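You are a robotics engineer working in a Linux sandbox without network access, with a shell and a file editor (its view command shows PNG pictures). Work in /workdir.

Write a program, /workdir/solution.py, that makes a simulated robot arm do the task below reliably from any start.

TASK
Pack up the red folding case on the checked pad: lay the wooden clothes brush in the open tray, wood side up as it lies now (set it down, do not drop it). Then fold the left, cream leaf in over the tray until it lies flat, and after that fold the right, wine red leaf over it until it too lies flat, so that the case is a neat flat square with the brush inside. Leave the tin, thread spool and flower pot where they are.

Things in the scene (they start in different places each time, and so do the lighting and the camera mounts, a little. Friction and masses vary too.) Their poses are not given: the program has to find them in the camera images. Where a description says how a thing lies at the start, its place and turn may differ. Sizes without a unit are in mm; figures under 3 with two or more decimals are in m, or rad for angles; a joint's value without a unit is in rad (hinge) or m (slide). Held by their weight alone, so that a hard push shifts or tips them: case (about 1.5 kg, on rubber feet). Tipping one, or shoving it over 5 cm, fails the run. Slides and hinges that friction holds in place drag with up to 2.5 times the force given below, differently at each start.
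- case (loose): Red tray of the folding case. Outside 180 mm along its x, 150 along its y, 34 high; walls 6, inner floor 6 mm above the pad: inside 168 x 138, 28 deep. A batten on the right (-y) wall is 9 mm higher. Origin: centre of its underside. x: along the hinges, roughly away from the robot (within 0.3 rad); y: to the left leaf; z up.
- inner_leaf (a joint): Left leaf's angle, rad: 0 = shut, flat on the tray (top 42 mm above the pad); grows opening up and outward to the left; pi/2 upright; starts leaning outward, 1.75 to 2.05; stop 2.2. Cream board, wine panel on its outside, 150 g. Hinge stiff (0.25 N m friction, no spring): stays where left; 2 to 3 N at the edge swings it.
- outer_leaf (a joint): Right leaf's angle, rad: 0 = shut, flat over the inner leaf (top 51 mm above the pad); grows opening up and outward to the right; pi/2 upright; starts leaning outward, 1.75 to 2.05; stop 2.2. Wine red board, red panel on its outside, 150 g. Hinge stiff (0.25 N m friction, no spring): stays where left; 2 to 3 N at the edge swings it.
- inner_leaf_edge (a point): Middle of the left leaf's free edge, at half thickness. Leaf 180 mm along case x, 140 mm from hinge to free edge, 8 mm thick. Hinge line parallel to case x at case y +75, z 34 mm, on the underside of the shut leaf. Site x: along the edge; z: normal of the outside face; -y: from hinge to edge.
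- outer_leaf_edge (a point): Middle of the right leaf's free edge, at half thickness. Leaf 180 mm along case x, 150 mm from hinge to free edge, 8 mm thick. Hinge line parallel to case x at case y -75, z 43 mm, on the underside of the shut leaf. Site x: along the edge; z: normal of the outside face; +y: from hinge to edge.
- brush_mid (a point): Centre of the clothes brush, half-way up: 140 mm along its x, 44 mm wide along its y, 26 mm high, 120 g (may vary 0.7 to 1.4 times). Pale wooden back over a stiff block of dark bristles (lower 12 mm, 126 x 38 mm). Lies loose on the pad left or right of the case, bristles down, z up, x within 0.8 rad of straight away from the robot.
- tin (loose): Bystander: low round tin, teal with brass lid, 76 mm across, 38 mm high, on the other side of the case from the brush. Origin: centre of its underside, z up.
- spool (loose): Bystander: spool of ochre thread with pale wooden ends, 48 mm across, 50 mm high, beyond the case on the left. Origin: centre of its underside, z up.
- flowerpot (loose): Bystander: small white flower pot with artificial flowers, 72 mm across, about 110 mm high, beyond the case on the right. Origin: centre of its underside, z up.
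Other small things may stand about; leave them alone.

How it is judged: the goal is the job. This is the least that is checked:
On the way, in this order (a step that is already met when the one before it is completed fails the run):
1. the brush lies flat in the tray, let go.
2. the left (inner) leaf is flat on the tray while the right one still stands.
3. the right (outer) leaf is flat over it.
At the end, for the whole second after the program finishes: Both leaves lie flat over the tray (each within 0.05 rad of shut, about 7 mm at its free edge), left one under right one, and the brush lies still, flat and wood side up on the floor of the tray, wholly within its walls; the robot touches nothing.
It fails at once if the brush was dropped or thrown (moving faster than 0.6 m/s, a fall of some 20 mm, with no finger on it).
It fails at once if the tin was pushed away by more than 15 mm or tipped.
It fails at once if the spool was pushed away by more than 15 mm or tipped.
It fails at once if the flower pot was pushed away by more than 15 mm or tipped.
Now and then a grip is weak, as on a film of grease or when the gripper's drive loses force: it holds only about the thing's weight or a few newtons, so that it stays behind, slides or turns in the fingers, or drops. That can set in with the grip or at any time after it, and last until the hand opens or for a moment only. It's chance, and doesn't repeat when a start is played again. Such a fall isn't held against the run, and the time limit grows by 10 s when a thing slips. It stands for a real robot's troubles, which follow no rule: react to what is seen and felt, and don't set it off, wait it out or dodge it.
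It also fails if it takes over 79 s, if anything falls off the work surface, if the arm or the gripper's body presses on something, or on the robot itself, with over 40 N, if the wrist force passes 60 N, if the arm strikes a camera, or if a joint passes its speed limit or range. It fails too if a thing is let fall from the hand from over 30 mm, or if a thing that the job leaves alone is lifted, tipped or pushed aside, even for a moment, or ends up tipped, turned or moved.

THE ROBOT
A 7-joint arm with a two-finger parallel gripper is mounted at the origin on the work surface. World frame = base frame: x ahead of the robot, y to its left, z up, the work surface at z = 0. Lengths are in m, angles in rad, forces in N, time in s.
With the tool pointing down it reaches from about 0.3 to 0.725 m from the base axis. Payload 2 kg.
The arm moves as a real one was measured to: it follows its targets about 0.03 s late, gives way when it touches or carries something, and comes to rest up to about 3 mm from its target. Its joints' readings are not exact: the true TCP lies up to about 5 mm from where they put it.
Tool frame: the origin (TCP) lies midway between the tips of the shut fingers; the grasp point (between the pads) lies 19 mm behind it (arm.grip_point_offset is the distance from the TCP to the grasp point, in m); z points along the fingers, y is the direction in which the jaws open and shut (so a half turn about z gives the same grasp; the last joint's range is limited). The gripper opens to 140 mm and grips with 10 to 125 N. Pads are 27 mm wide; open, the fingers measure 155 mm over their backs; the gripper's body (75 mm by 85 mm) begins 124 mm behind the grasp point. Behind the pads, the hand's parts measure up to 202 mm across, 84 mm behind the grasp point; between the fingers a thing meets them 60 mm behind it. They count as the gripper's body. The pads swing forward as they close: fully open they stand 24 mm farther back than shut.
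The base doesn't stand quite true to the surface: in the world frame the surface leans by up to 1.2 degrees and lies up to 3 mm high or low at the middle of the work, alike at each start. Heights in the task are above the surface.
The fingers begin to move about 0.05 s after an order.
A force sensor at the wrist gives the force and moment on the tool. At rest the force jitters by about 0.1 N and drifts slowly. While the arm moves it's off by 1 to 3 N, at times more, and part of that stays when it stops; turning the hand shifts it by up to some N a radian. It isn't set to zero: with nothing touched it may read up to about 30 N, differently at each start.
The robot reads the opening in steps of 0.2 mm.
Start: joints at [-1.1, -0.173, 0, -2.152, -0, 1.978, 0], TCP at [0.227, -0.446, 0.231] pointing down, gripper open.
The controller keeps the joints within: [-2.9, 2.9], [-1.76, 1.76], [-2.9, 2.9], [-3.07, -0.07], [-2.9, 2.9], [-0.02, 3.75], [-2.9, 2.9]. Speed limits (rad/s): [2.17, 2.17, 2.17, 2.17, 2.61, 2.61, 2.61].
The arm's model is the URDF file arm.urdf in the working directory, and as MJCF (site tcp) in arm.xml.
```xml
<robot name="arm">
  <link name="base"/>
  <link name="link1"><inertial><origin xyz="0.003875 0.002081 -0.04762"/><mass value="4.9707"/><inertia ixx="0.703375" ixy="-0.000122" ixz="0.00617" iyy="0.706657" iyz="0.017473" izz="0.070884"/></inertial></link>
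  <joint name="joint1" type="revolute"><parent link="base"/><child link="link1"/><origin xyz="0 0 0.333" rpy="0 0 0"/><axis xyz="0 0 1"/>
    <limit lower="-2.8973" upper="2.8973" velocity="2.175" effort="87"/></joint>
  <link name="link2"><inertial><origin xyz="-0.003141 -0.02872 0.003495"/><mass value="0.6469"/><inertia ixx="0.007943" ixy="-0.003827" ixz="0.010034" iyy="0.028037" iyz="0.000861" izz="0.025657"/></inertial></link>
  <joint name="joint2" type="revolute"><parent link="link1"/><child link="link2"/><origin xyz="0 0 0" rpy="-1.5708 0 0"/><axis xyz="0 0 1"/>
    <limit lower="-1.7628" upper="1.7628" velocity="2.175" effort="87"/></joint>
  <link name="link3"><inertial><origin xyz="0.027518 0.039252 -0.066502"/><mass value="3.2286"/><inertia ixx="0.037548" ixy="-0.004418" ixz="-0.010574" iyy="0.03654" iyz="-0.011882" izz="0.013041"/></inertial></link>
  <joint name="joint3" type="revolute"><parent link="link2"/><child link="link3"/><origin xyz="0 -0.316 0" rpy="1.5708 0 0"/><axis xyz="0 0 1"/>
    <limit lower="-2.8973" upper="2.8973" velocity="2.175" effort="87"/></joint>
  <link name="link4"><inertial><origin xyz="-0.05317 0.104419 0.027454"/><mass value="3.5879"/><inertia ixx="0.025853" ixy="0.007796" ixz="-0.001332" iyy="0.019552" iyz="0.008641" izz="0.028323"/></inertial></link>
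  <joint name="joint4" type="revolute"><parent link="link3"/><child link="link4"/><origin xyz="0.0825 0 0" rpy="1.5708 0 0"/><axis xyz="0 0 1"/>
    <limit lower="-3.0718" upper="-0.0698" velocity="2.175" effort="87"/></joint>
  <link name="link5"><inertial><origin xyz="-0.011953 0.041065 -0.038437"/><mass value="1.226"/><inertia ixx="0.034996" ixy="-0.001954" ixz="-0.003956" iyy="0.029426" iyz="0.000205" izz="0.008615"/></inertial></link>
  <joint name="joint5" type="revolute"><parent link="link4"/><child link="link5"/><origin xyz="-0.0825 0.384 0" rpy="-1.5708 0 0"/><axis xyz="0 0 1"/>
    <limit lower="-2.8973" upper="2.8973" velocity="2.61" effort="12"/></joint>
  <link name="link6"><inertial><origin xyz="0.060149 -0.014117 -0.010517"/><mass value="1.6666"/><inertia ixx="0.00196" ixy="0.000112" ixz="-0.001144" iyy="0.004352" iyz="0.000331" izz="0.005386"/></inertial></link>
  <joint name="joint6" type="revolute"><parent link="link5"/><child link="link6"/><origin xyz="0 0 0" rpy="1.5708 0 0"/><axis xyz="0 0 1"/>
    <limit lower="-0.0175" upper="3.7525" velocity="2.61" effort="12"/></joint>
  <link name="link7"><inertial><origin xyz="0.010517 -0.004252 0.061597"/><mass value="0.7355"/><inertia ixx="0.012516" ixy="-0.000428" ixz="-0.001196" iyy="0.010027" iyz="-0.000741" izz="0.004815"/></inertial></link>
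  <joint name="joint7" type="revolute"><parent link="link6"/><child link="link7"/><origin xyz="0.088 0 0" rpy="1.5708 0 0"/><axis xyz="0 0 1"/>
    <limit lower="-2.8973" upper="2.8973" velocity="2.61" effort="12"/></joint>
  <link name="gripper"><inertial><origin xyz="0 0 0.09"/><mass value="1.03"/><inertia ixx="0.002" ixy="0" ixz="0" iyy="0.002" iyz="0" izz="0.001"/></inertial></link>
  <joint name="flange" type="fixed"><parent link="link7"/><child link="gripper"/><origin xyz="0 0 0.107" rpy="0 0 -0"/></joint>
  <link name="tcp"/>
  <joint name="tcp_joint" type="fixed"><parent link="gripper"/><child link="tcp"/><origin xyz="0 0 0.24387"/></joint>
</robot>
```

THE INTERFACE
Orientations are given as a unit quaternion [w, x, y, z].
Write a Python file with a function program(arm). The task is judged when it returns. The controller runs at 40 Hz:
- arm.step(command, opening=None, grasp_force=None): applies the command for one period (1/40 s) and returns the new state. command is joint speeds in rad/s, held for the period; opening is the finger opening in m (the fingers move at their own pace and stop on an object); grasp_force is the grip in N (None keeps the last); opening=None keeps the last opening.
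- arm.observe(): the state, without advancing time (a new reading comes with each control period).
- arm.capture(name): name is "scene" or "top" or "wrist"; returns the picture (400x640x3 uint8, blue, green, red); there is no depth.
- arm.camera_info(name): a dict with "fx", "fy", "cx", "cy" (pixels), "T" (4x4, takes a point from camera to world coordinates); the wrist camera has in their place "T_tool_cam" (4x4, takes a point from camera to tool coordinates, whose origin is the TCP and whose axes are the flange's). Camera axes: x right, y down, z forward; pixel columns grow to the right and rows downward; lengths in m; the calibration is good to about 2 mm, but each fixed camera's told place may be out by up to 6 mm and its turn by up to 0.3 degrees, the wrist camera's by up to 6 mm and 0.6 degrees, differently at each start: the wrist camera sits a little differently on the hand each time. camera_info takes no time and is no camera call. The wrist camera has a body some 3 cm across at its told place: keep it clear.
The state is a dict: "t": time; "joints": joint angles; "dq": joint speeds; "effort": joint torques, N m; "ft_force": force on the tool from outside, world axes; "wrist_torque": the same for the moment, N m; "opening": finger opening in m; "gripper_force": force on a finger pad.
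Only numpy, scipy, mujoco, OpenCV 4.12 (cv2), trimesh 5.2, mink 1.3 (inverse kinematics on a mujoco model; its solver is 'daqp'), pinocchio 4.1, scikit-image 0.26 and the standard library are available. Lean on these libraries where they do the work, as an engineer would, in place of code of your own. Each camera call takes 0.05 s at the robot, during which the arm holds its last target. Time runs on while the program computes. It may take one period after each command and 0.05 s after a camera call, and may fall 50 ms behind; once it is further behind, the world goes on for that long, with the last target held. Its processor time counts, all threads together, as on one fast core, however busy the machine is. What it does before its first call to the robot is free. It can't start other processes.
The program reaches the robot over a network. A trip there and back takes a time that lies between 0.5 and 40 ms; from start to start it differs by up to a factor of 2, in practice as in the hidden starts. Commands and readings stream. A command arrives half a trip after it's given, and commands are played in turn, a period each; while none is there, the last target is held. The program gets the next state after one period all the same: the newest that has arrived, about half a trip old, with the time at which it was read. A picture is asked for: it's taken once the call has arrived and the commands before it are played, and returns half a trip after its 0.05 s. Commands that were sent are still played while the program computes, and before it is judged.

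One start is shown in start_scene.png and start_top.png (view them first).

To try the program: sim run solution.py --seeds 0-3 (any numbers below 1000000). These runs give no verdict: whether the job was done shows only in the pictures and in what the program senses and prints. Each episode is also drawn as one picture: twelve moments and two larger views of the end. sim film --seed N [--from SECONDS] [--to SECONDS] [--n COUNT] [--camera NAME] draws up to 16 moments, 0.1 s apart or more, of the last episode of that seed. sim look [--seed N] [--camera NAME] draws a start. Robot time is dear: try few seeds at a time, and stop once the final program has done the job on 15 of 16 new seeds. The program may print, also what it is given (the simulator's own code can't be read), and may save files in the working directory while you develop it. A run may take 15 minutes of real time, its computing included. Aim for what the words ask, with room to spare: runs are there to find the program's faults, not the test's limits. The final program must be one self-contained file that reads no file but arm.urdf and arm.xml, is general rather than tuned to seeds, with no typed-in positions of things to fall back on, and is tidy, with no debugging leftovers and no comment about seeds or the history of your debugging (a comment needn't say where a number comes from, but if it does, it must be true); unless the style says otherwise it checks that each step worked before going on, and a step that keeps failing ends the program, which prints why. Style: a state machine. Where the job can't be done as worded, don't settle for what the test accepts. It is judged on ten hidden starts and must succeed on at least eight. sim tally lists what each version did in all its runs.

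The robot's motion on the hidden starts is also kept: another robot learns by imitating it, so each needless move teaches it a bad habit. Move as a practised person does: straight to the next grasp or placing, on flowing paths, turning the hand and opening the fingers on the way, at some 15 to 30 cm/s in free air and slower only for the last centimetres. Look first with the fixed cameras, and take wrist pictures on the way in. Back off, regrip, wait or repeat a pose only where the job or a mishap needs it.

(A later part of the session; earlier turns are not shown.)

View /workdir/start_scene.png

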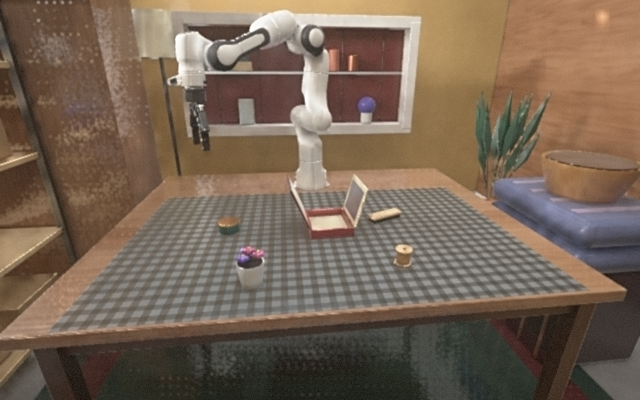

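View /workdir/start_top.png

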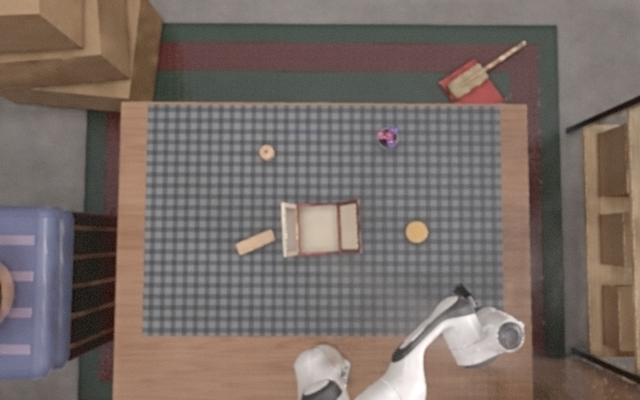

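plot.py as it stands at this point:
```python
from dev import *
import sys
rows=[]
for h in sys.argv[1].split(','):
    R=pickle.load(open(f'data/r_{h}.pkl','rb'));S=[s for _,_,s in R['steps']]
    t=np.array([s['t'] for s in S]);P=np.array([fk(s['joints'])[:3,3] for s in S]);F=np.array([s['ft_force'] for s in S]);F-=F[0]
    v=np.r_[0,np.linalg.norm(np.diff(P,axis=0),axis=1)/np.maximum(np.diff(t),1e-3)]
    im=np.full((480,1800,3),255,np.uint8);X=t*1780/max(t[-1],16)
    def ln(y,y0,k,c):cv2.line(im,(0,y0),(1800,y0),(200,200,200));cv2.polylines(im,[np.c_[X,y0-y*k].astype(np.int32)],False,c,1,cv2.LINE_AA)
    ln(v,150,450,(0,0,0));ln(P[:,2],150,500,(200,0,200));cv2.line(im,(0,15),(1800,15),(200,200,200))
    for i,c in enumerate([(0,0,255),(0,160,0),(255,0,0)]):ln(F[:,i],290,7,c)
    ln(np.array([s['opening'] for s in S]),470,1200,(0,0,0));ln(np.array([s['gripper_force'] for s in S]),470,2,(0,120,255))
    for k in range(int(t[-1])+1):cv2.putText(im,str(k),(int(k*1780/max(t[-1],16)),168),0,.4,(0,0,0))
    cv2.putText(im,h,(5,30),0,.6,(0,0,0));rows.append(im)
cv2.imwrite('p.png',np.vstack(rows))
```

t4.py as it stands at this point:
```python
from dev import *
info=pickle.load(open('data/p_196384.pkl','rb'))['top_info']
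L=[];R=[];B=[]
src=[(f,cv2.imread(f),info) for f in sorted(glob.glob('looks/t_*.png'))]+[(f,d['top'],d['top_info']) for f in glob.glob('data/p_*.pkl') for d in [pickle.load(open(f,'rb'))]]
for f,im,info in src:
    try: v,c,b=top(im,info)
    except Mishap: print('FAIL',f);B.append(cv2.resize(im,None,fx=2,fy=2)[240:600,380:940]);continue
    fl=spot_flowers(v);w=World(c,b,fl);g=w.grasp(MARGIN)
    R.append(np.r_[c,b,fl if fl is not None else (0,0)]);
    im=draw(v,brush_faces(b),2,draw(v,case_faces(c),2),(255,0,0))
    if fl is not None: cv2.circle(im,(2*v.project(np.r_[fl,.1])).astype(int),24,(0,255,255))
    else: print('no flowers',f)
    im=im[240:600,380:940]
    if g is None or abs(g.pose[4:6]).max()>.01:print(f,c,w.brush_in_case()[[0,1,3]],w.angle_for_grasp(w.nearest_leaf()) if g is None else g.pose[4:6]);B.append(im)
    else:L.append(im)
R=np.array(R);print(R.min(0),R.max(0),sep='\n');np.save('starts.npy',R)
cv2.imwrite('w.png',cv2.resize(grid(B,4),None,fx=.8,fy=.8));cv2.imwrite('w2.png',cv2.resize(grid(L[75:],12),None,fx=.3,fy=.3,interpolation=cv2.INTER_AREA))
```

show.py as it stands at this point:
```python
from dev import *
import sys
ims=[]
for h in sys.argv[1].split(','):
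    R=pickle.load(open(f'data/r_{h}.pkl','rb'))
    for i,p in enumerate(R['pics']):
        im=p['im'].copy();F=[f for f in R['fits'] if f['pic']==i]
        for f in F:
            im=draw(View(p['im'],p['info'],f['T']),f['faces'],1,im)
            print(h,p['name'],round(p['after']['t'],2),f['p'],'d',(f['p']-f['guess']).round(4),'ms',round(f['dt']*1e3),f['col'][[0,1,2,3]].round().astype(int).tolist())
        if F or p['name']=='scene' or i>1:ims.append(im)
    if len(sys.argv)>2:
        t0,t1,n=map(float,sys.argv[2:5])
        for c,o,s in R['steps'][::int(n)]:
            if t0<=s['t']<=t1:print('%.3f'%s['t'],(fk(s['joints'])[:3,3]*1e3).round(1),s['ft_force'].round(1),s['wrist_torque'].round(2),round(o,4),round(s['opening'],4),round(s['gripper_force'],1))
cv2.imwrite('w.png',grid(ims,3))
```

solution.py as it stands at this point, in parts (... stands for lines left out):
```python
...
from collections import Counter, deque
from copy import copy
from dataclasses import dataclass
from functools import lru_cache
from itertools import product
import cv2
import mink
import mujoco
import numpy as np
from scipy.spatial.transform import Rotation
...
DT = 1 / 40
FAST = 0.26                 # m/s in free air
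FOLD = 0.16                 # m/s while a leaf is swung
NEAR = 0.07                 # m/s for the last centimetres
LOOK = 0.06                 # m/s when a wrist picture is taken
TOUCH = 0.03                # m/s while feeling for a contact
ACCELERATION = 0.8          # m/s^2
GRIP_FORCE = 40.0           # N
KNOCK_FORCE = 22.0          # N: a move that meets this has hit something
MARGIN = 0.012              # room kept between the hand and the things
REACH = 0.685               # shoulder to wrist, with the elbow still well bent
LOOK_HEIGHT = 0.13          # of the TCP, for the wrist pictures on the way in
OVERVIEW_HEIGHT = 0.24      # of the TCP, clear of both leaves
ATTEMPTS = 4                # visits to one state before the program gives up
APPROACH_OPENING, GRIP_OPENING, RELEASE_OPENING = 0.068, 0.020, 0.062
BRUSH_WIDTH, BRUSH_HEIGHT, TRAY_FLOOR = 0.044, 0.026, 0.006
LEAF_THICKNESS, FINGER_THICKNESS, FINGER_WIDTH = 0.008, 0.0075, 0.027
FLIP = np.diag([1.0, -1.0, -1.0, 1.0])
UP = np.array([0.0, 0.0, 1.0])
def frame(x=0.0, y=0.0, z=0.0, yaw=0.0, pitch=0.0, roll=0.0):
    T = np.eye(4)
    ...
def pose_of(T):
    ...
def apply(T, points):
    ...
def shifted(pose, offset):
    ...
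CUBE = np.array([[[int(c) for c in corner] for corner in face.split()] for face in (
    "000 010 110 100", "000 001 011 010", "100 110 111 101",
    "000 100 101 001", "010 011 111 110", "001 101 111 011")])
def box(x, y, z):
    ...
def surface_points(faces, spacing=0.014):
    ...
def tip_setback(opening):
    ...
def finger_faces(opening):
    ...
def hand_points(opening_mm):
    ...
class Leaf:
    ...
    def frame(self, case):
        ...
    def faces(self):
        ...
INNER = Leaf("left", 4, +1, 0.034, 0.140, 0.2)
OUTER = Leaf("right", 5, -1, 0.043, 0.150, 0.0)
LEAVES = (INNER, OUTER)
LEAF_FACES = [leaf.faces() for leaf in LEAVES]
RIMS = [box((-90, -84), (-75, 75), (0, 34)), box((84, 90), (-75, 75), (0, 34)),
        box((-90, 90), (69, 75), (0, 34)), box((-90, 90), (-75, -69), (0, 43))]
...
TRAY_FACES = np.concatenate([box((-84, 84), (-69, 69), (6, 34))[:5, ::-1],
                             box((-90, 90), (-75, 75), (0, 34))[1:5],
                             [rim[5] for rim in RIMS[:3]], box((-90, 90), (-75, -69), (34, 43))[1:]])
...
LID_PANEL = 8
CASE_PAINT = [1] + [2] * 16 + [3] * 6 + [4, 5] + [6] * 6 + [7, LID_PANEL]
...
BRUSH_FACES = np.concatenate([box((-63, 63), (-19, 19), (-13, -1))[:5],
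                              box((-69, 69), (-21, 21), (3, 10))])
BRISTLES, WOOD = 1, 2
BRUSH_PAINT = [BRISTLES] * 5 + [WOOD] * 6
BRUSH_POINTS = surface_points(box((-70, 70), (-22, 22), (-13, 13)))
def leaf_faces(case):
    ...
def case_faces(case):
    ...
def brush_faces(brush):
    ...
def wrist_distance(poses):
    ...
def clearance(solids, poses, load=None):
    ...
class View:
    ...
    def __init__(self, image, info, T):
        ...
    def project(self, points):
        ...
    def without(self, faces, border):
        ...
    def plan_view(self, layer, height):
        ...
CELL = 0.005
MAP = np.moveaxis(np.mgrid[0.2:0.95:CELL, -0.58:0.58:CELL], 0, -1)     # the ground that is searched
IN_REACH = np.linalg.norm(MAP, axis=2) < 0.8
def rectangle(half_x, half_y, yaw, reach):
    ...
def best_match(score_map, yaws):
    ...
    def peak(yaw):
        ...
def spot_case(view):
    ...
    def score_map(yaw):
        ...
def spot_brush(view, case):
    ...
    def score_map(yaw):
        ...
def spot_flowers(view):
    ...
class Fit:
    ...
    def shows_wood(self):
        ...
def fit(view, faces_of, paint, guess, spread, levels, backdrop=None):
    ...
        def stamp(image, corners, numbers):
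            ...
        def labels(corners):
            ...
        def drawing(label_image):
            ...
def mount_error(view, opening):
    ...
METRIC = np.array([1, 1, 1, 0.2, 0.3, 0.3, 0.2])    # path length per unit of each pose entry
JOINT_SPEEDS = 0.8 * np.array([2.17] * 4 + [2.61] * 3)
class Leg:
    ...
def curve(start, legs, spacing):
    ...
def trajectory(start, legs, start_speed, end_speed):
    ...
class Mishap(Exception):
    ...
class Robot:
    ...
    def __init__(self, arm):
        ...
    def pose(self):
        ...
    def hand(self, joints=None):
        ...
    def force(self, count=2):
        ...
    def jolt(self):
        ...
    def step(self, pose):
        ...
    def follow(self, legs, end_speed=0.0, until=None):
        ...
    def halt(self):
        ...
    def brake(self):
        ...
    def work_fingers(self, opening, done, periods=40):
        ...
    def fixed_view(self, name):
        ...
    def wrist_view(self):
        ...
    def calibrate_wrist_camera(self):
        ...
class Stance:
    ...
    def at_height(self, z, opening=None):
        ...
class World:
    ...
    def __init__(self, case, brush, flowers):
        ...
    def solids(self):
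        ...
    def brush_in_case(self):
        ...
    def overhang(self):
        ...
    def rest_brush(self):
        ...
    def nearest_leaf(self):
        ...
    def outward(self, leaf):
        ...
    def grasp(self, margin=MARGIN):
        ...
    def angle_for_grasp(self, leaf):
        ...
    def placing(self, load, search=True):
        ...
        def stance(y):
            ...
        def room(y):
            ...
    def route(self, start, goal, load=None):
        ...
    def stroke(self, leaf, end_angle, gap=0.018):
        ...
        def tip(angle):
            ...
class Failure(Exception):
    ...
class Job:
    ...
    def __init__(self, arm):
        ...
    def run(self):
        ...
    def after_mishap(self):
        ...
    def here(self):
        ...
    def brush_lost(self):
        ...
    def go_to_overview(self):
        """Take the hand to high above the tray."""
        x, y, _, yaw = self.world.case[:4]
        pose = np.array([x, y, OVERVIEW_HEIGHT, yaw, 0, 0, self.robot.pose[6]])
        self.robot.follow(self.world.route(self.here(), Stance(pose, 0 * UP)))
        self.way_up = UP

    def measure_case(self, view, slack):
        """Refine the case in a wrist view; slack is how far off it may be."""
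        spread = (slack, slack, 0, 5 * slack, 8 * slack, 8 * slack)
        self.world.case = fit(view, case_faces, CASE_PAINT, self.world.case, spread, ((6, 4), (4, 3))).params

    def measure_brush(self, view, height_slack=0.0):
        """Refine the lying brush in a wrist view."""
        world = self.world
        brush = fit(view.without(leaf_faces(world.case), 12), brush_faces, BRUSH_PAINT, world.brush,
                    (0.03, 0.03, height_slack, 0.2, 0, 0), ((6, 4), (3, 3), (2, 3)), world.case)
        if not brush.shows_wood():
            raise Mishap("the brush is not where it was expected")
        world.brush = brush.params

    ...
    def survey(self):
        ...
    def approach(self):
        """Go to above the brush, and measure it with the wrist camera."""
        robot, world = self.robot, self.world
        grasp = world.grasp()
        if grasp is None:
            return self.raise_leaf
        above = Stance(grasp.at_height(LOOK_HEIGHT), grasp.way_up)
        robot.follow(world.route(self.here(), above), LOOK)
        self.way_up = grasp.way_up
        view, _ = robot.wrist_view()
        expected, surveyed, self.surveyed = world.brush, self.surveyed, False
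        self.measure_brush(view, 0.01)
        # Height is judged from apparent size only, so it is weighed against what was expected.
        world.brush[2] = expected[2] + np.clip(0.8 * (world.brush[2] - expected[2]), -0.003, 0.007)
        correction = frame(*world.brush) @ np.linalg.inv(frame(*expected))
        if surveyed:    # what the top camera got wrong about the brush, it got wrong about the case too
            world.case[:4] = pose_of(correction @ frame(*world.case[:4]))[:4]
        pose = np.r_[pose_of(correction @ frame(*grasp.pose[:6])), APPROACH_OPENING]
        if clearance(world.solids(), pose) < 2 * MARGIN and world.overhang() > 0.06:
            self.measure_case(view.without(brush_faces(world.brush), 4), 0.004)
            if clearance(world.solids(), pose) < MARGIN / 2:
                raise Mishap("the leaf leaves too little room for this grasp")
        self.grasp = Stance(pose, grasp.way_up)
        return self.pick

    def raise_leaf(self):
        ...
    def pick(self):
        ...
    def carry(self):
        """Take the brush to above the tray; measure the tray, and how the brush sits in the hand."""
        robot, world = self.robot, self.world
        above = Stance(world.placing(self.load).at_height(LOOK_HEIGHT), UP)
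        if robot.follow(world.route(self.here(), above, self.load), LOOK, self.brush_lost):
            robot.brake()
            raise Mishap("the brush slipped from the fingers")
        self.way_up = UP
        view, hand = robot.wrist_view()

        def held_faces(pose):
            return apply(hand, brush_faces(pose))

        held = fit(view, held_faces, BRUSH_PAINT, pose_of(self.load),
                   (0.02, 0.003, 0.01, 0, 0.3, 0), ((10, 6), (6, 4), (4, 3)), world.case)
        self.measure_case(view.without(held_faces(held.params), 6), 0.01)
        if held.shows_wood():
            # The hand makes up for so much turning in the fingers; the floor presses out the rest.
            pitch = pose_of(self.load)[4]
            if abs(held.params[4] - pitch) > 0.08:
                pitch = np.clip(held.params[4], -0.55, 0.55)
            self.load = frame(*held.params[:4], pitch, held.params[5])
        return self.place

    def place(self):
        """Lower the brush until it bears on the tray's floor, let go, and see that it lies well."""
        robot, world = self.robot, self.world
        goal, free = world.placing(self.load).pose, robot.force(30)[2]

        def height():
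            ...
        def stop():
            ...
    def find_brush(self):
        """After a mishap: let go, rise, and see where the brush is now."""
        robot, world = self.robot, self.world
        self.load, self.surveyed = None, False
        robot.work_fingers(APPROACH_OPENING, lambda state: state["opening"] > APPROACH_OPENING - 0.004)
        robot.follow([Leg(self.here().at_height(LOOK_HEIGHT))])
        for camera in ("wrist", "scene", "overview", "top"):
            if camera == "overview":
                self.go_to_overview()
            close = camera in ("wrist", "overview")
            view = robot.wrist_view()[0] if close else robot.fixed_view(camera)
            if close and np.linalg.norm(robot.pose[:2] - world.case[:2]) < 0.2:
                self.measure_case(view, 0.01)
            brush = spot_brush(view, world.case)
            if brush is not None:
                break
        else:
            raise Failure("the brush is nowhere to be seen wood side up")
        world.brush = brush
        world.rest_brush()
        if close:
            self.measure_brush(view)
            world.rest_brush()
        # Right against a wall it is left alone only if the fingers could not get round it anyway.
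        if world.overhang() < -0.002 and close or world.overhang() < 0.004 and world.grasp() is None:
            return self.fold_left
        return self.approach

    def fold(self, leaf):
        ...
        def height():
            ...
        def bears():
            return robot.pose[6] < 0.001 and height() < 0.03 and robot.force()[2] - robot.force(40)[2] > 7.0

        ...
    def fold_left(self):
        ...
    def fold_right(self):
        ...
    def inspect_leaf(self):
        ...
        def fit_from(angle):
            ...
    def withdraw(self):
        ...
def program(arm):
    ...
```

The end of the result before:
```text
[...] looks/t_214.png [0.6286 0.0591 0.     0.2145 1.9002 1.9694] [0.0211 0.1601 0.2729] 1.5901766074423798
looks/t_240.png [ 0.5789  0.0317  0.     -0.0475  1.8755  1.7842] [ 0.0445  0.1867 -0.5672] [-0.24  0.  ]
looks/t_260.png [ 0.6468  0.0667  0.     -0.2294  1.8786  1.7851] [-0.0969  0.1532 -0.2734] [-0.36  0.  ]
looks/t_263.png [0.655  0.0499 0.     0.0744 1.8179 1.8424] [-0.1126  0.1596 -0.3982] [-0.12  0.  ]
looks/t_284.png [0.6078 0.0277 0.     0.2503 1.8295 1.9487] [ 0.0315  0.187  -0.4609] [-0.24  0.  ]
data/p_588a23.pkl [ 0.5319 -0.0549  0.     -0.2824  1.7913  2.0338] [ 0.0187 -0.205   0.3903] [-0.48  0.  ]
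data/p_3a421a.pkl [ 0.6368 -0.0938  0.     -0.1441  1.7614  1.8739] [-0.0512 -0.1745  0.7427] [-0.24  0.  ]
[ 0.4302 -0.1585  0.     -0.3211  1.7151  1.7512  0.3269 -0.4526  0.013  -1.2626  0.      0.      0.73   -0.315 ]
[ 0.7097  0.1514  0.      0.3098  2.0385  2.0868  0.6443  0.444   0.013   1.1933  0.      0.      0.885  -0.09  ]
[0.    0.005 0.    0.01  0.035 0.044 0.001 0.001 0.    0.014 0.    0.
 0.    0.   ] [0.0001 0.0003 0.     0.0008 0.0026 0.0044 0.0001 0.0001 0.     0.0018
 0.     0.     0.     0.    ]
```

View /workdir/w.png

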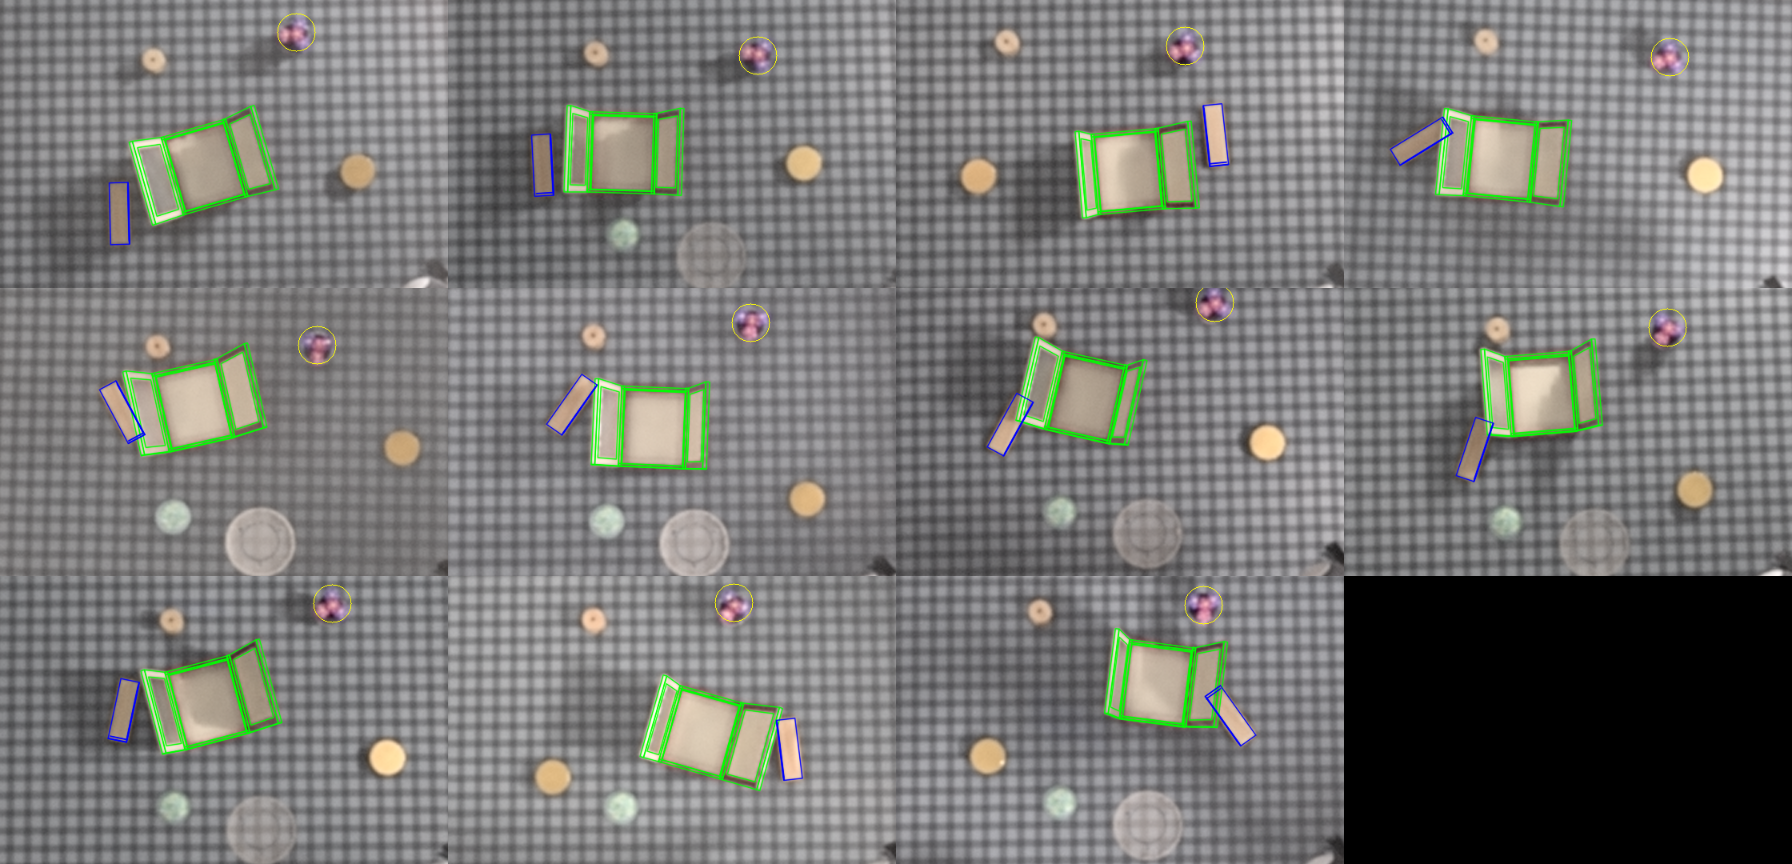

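```bash
cd /workdir; python - <<'E'
s=open('solution.py').read()
a='''            return robot.pose[6] < 0.001 and height() < 0.03 and robot.force()[2] - robot.force(40)[2] > 7.0
'''
assert a in s
s=s.replace(a,'''            sinking = robot.pose[2] < robot.recent[0][2]
            return sinking and height() < 0.03 and robot.force()[2] - robot.force(40)[2] > 7.0
''')
open('solution.py','w').write(s)
import numpy as np
R=np.load('starts.npy');r=np.hypot(R[:240,0],R[:240,1]);print([(100+i,round(r[i],3)) for i in np.argsort(-r)[:4]],[(100+i,round(r[i],3)) for i in np.argsort(r)[:2]])
r=np.hypot(R[:240,6],R[:240,7]);print([(100+i,round(r[i],3)) for i in np.argsort(-r)[:4]])
E
cat > go.sh <<'E'
cat solution.py rec_tail.py > run.py; sim run run.py --seeds $1 | tee last.txt | grep -v "drawn\|printed:"
H=$(grep " rec " last.txt | awk '{print $2}' | paste -sd,); echo $H > last_h; python show.py $H > show.txt; python plot.py $H
E
sed -i "s/if F or p\['name'\]=='scene' or i>1:ims.append(im)/if i>1:ims.append(im)/; s/^cv2.imwrite('w.png',grid(ims,3))/cv2.imwrite('w.png',cv2.resize(grid(ims,5),None,fx=.62,fy=.62,interpolation=cv2.INTER_AREA))/" show.py
bash go.sh 10,174,214,122
```

View /workdir/w.png

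View /workdir/p.png

```text
[(np.int64(128), np.float64(0.712)), (np.int64(296), np.float64(0.707)), (np.int64(277), np.float64(0.706)), (np.int64(163), np.float64(0.701))] [(np.int64(156), np.float64(0.439)), (np.int64(145), np.float64(0.452))]
[(np.int64(239), np.float64(0.74)), (np.int64(308), np.float64(0.733)), (np.int64(109), np.float64(0.727)), (np.int64(178), np.float64(0.722))]
seed 10: ran (19.13 s, 0.42 s of it while the program computed)
  peaks (forces smoothed over 0.04 s; joint_speed as a share of its limit): {'wrist_N': 14.58, 'joint_speed': 0.33}
      0.0 approach tilt [0. 0.] z 1.3
      5.5 carry load [ 0.001 -0.001  0.009  0.     0.     0.   ]
      8.1 place in case [-0.     0.001  0.019 -0.001  0.     0.   ] overhang -0.014 touch 2.5
      9.3 fold_left seat 1.8 pitch 0.00
      13.1 fold_right seat 1.9 pitch 0.00
    The brush is packed and the case is shut.
    rec c09922
seed 174: ran (18.7 s, 0.4 s of it while the program computed)
  peaks (forces smoothed over 0.04 s; joint_speed as a share of its limit): {'wrist_N': 12.62, 'joint_speed': 0.36}
      0.0 approach tilt [ 0.12 -0.06] z 2.0
      5.6 carry load [-0.    -0.     0.002 -0.    -0.12   0.03 ]
      7.5 place in case [ 0.001  0.002  0.019 -0.006  0.     0.   ] overhang -0.013 touch -1.3
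      8.8 fold_left seat 0.6 pitch 0.00
      12.5 fold_right seat 0.8 pitch 0.00
    The brush is packed and the case is shut.
    rec 5cc166
seed 214: ran (22.17 s, 0.57 s of it while the program computed)
  peaks (forces smoothed over 0.04 s; joint_speed as a share of its limit): {'wrist_N': 16.43, 'joint_speed': 0.59}
      5.3 approach tilt [ 0.24 -0.  ] z 3.1
      7.4 carry load [ 0.002 -0.001  0.014  0.    -0.24   0.   ]
      9.4 place in case [0.02  0.16  0.013 0.274 0.    0.   ] overhang 0.131 touch 9.1
    10.5 s, place: the brush did not come to rest on the floor of the tray.
      10.5 carry load [ 0.002 -0.001  0.011  0.    -0.24   0.   ]
      11.4 place in case [-0.002 -0.011  0.019  0.011  0.     0.   ] overhang -0.012 touch 4.9
      12.5 fold_left seat -0.8 pitch 0.00
      15.8 fold_right seat -0.4 pitch 0.00
    The brush is packed and the case is shut.
    rec 810400
seed 122: ran (19.0 s, 0.45 s of it while the program computed)
  peaks (forces smoothed over 0.04 s; joint_speed as a share of its limit): {'wrist_N': 11.8, 'joint_speed': 0.29}
      0.0 approach tilt [0. 0.] z 1.5
      5.3 carry load [ 0.001 -0.     0.009  0.     0.     0.   ]
      7.6 place in case [-0.     0.001  0.019 -0.003  0.     0.   ] overhang -0.014 touch -0.2
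      8.8 fold_left seat 1.0 pitch -0.04
      12.8 fold_right seat 0.8 pitch 0.00
    The brush is packed and the case is shut.
    rec f296af
4 run
```

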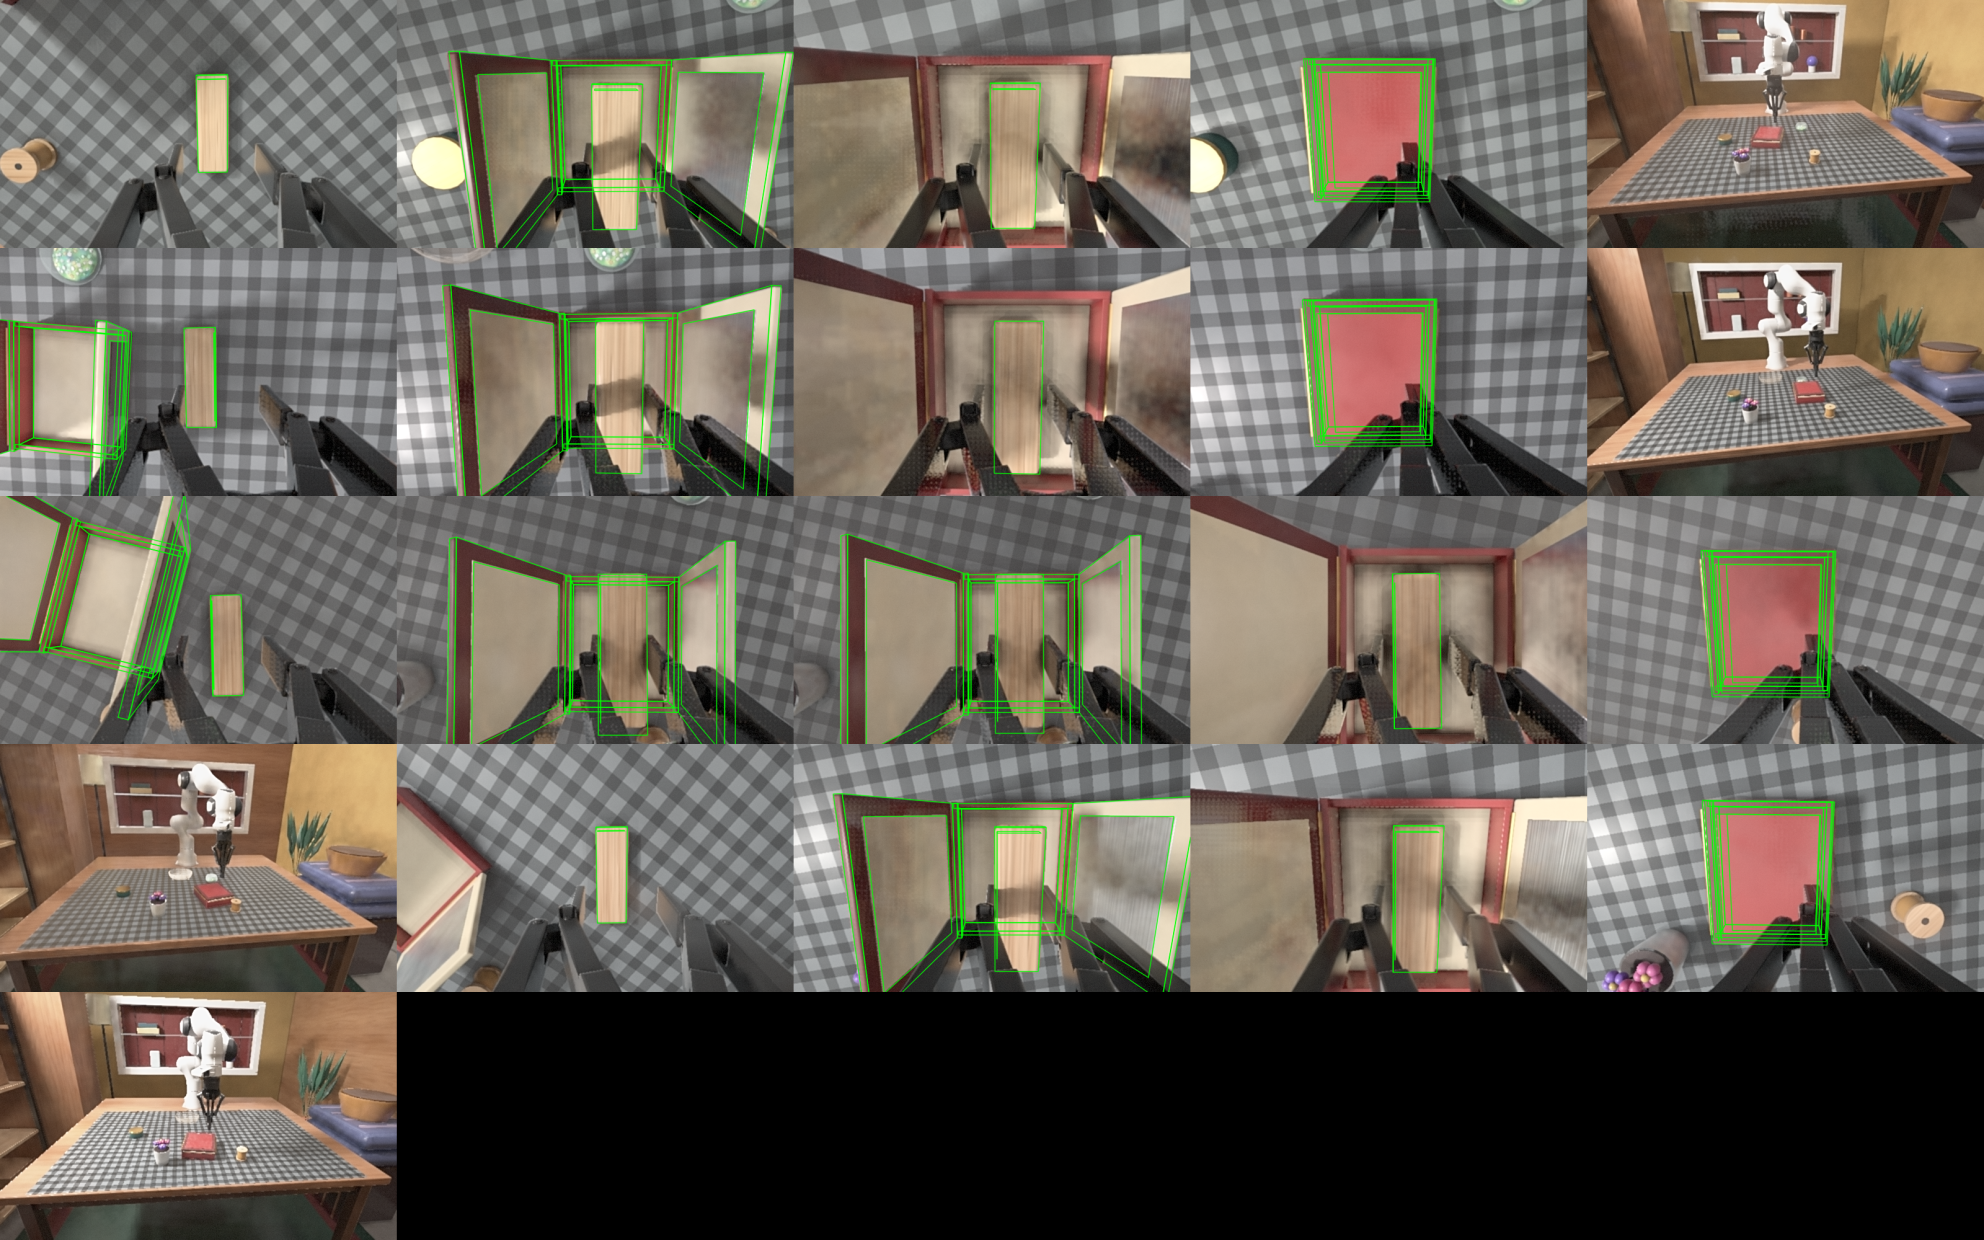

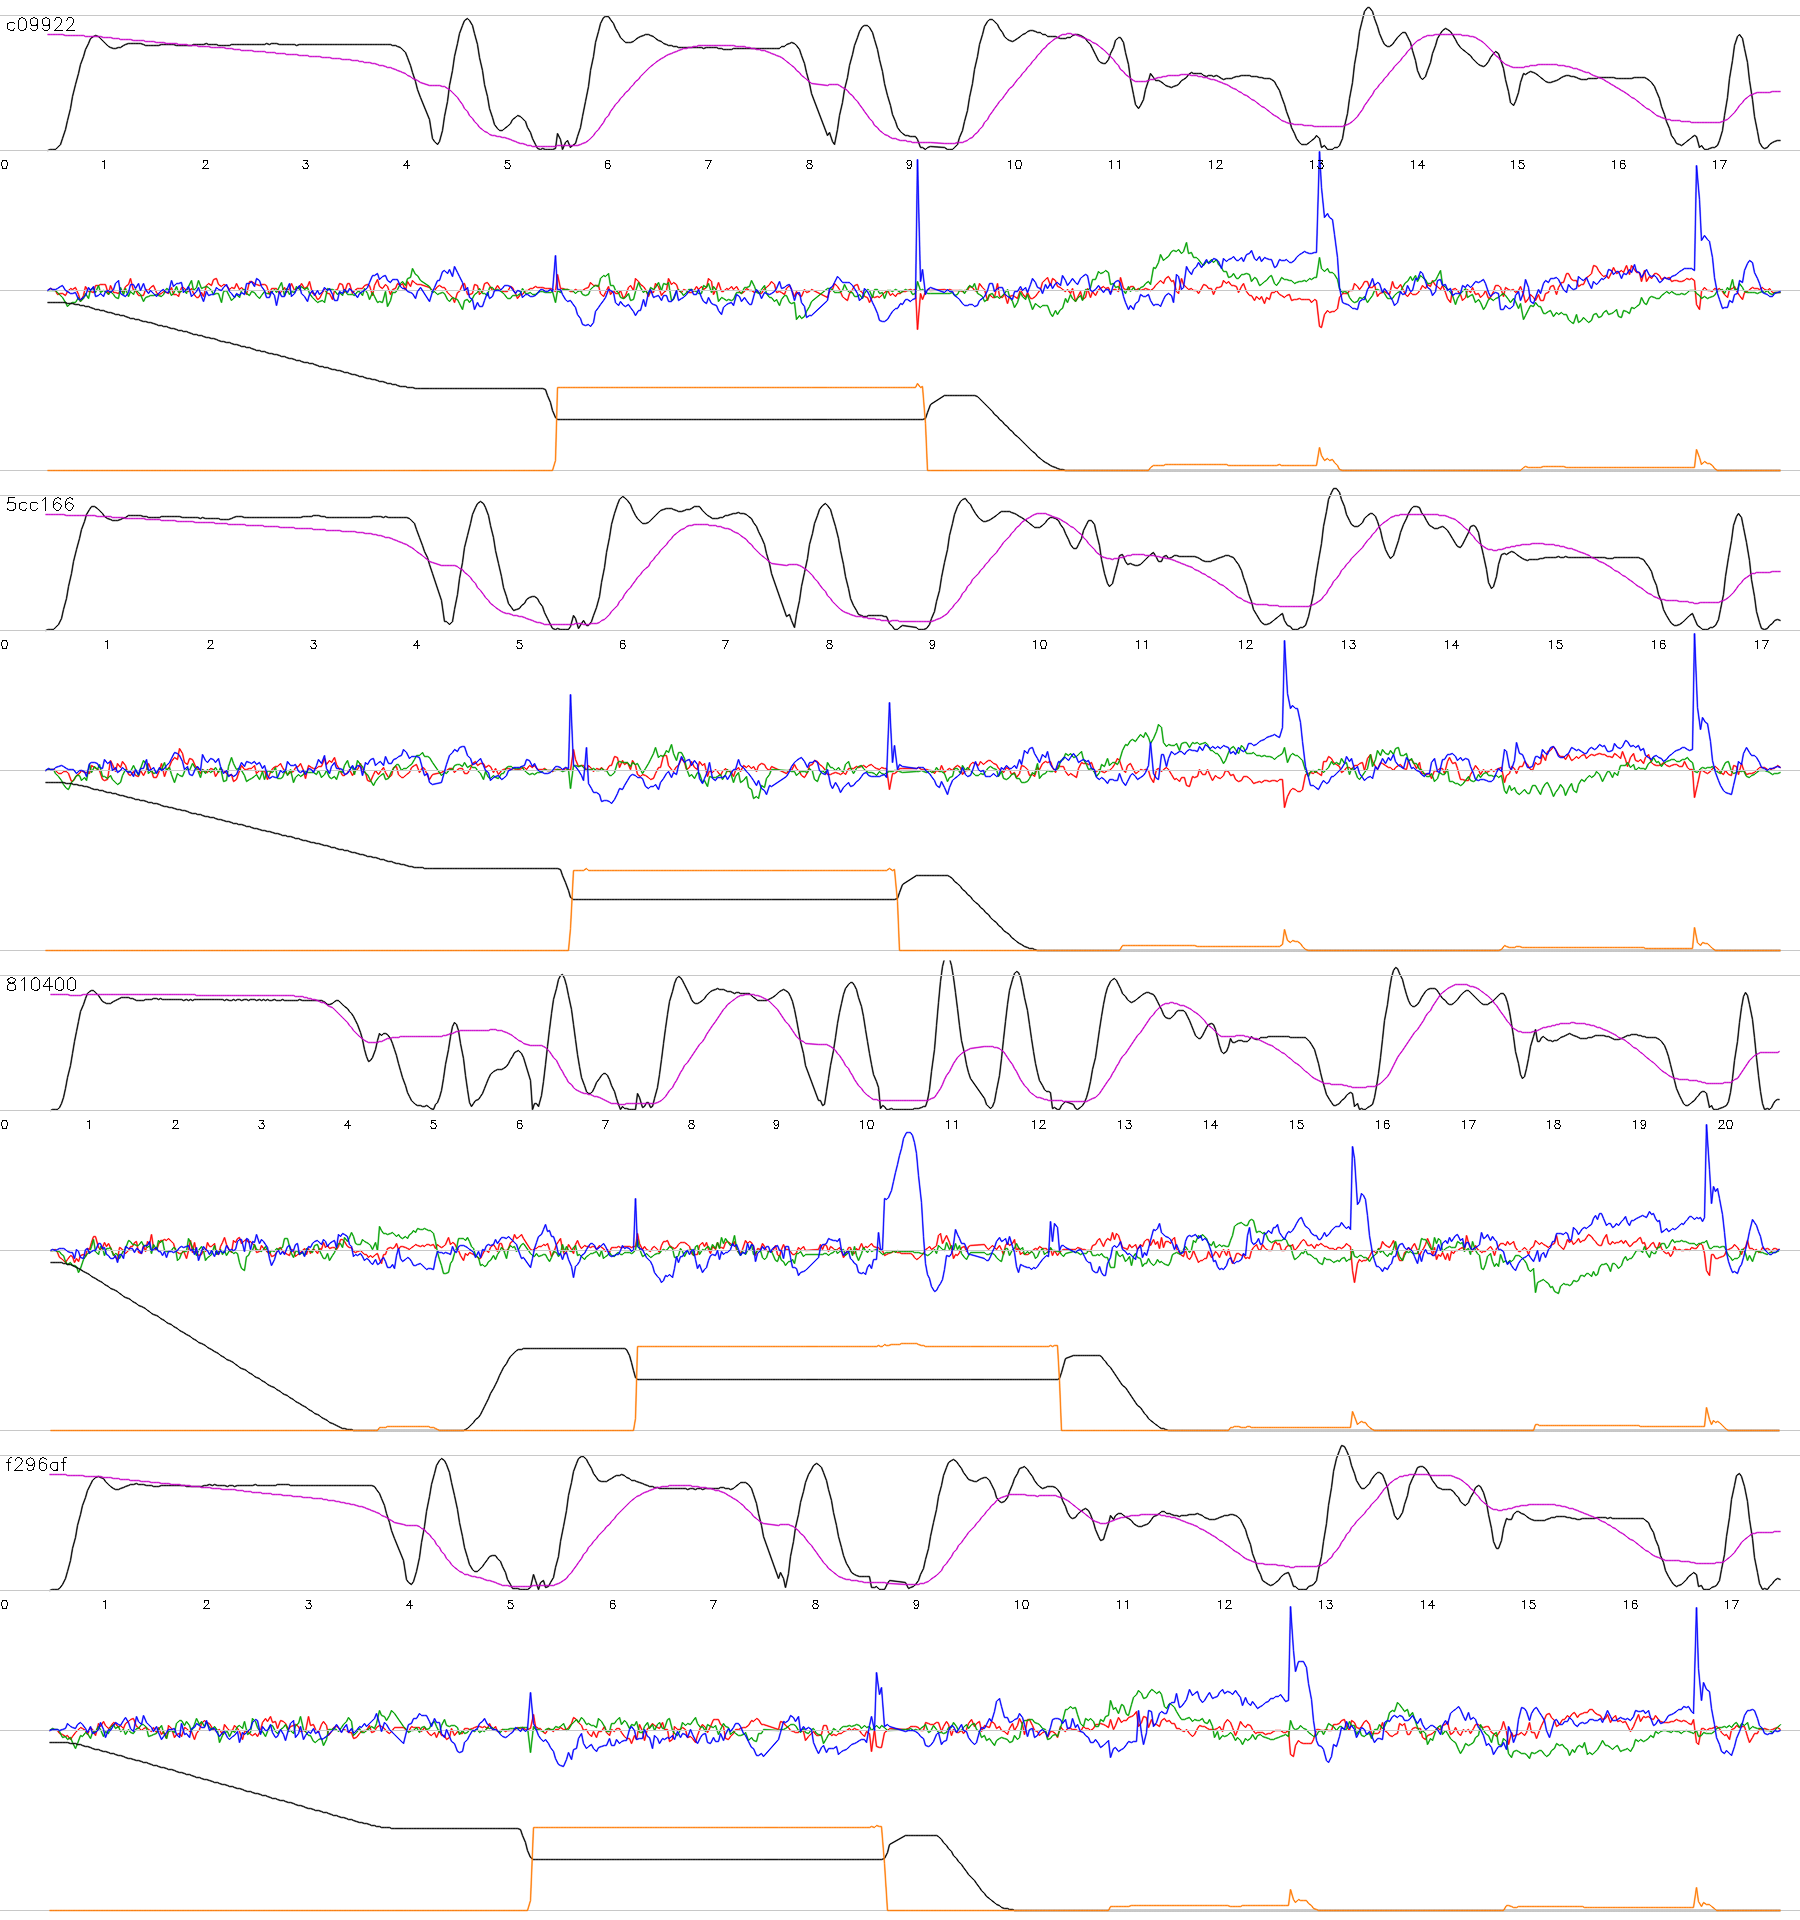

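```bash
cd /workdir; python - <<'E'
s=open('solution.py').read()
def rep(a,b):
    global s
    assert s.count(a)==1,(s.count(a),a); s=s.replace(a,b)
def between(a,b,new):
    global s
    i=s.index(a);j=s.index(b,i) if b else len(s);s=s[:i]+new+s[j:]
between("        if clearance(world.solids(), pose) < 2 * MARGIN","        self.grasp = Stance(pose","")
between("        def held_faces(pose):","        return self.place",'''        def held_faces(pose):
            return apply(hand, brush_faces(pose))

        gripped = pose_of(self.load)
        held = fit(view, held_faces, BRUSH_PAINT, gripped,
                   (0.02, 0.003, 0.01, 0, 0.3, 0), ((10, 6), (6, 4), (4, 3)), world.case)
        self.measure_case(view.without(held_faces(held.params), 6))
        # Depth and slope are seen only roughly, so they replace the gripped ones only after a clear slip.
        x, _, z, _, pitch, _ = held.params
        if held.shows_wood() and abs(pitch - gripped[4]) > 0.15:
            gripped[[0, 2, 4]] = x, z, np.clip(pitch, -0.55, 0.55)  # the floor presses out the rest
        elif held.shows_wood():
            gripped[[0, 2]] = x, min(gripped[2], z + 0.004)
        self.load = frame(*gripped)
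''')
between("    def measure_case(self","    def measure_brush",'''    def measure_case(self, view):
        """Refine the case in a wrist view."""
        self.world.case = fit(view, case_faces, CASE_PAINT, self.world.case,
                              (0.01, 0.01, 0, 0.05, 0.08, 0.08), ((6, 4), (4, 3))).params

''')
rep('''            if close and np.linalg.norm(robot.pose[:2] - world.case[:2]) < 0.2:
                self.measure_case(view, 0.01)
''','''            if close and np.linalg.norm(robot.pose[:2] - world.case[:2]) < 0.08:
                self.measure_case(view)
''')
open('solution.py','w').write(s)
E
cat > fault_tail.py <<'E'

# ---- development only: let go of the brush once, a set time into the carry
FAULTS = %s
_step = Rec.step; F = dict(t=None, n=0)
_carry = Job.carry
def carry(self):
    if F['t'] is None:
        F['t'] = self.robot.state['t'] + FAULTS[int(self.world.brush[1] > 0)]
    return _carry(self)
Job.carry = carry
def step(s, c, o=None, f=None):
    if F['t'] is not None and REC['steps'][-1][2]['t'] > F['t'] and F['n'] < 9:
        F['n'] += 1
        return dict(_step(s, c, 0.05, f), opening=0.0424)
    return _step(s, c, o, f)
Rec.step = step
E
cat > gof.sh <<'E'
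(cat solution.py rec_tail.py; sed "s/%s/$2/" fault_tail.py) > runf.py; sim run runf.py --seeds $1 | tee last.txt | grep -v "drawn\|printed:"
H=$(grep " rec " last.txt | awk '{print $2}' | paste -sd,); echo $H > last_h; python show.py $H > show.txt; python plot.py $H
E
bash gof.sh 11,239 "(0.1,0.75)"
```

View /workdir/w.png

```text
seed 11: ran (20.52 s, 0.56 s of it while the program computed)
  peaks (forces smoothed over 0.04 s; joint_speed as a share of its limit): {'wrist_N': 11.45, 'joint_speed': 0.5}
      0.0 approach tilt [-0.48  0.  ] z -0.1
      3.8 carry load [-0.003  0.     0.002 -0.     0.48  -0.   ]
    4.5 s, carry: the brush slipped from the fingers.
      4.5 find_brush in case [ 0.02  -0.21   0.013  0.389  0.     0.   ]
      5.3 approach tilt [-0.36  0.  ] z 1.6
      7.2 carry load [ 0.     0.     0.003  0.     0.36  -0.   ]
      9.4 place in case [0.002 0.    0.019 0.005 0.    0.   ] overhang -0.012 touch 2.2
      10.6 fold_left seat 3.3 pitch 0.00
      14.2 fold_right seat 3.2 pitch 0.00
    The brush is packed and the case is shut.
    rec 588a23
seed 239: ran (20.96 s, 0.52 s of it while the program computed)
  peaks (forces smoothed over 0.04 s; joint_speed as a share of its limit): {'wrist_N': 11.0, 'joint_speed': 0.33}
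      0.0 approach tilt [0. 0.] z 2.6
      3.7 carry load [0.    0.    0.007 0.    0.    0.   ]
    4.4 s, carry: the brush slipped from the fingers.
      4.4 find_brush in case [-0.041 -0.428  0.013 -0.133  0.     0.   ]
      5.2 approach tilt [0. 0.] z 4.6
      6.8 carry load [0.002 0.    0.006 0.    0.    0.   ]
      9.6 place in case [-0.    -0.     0.019  0.005  0.     0.   ] overhang -0.013 touch -0.6
      10.9 fold_left seat -0.3 pitch 0.00
      14.8 fold_right seat -0.2 pitch 0.00
    The brush is packed and the case is shut.
    rec 7431f9
2 run
```

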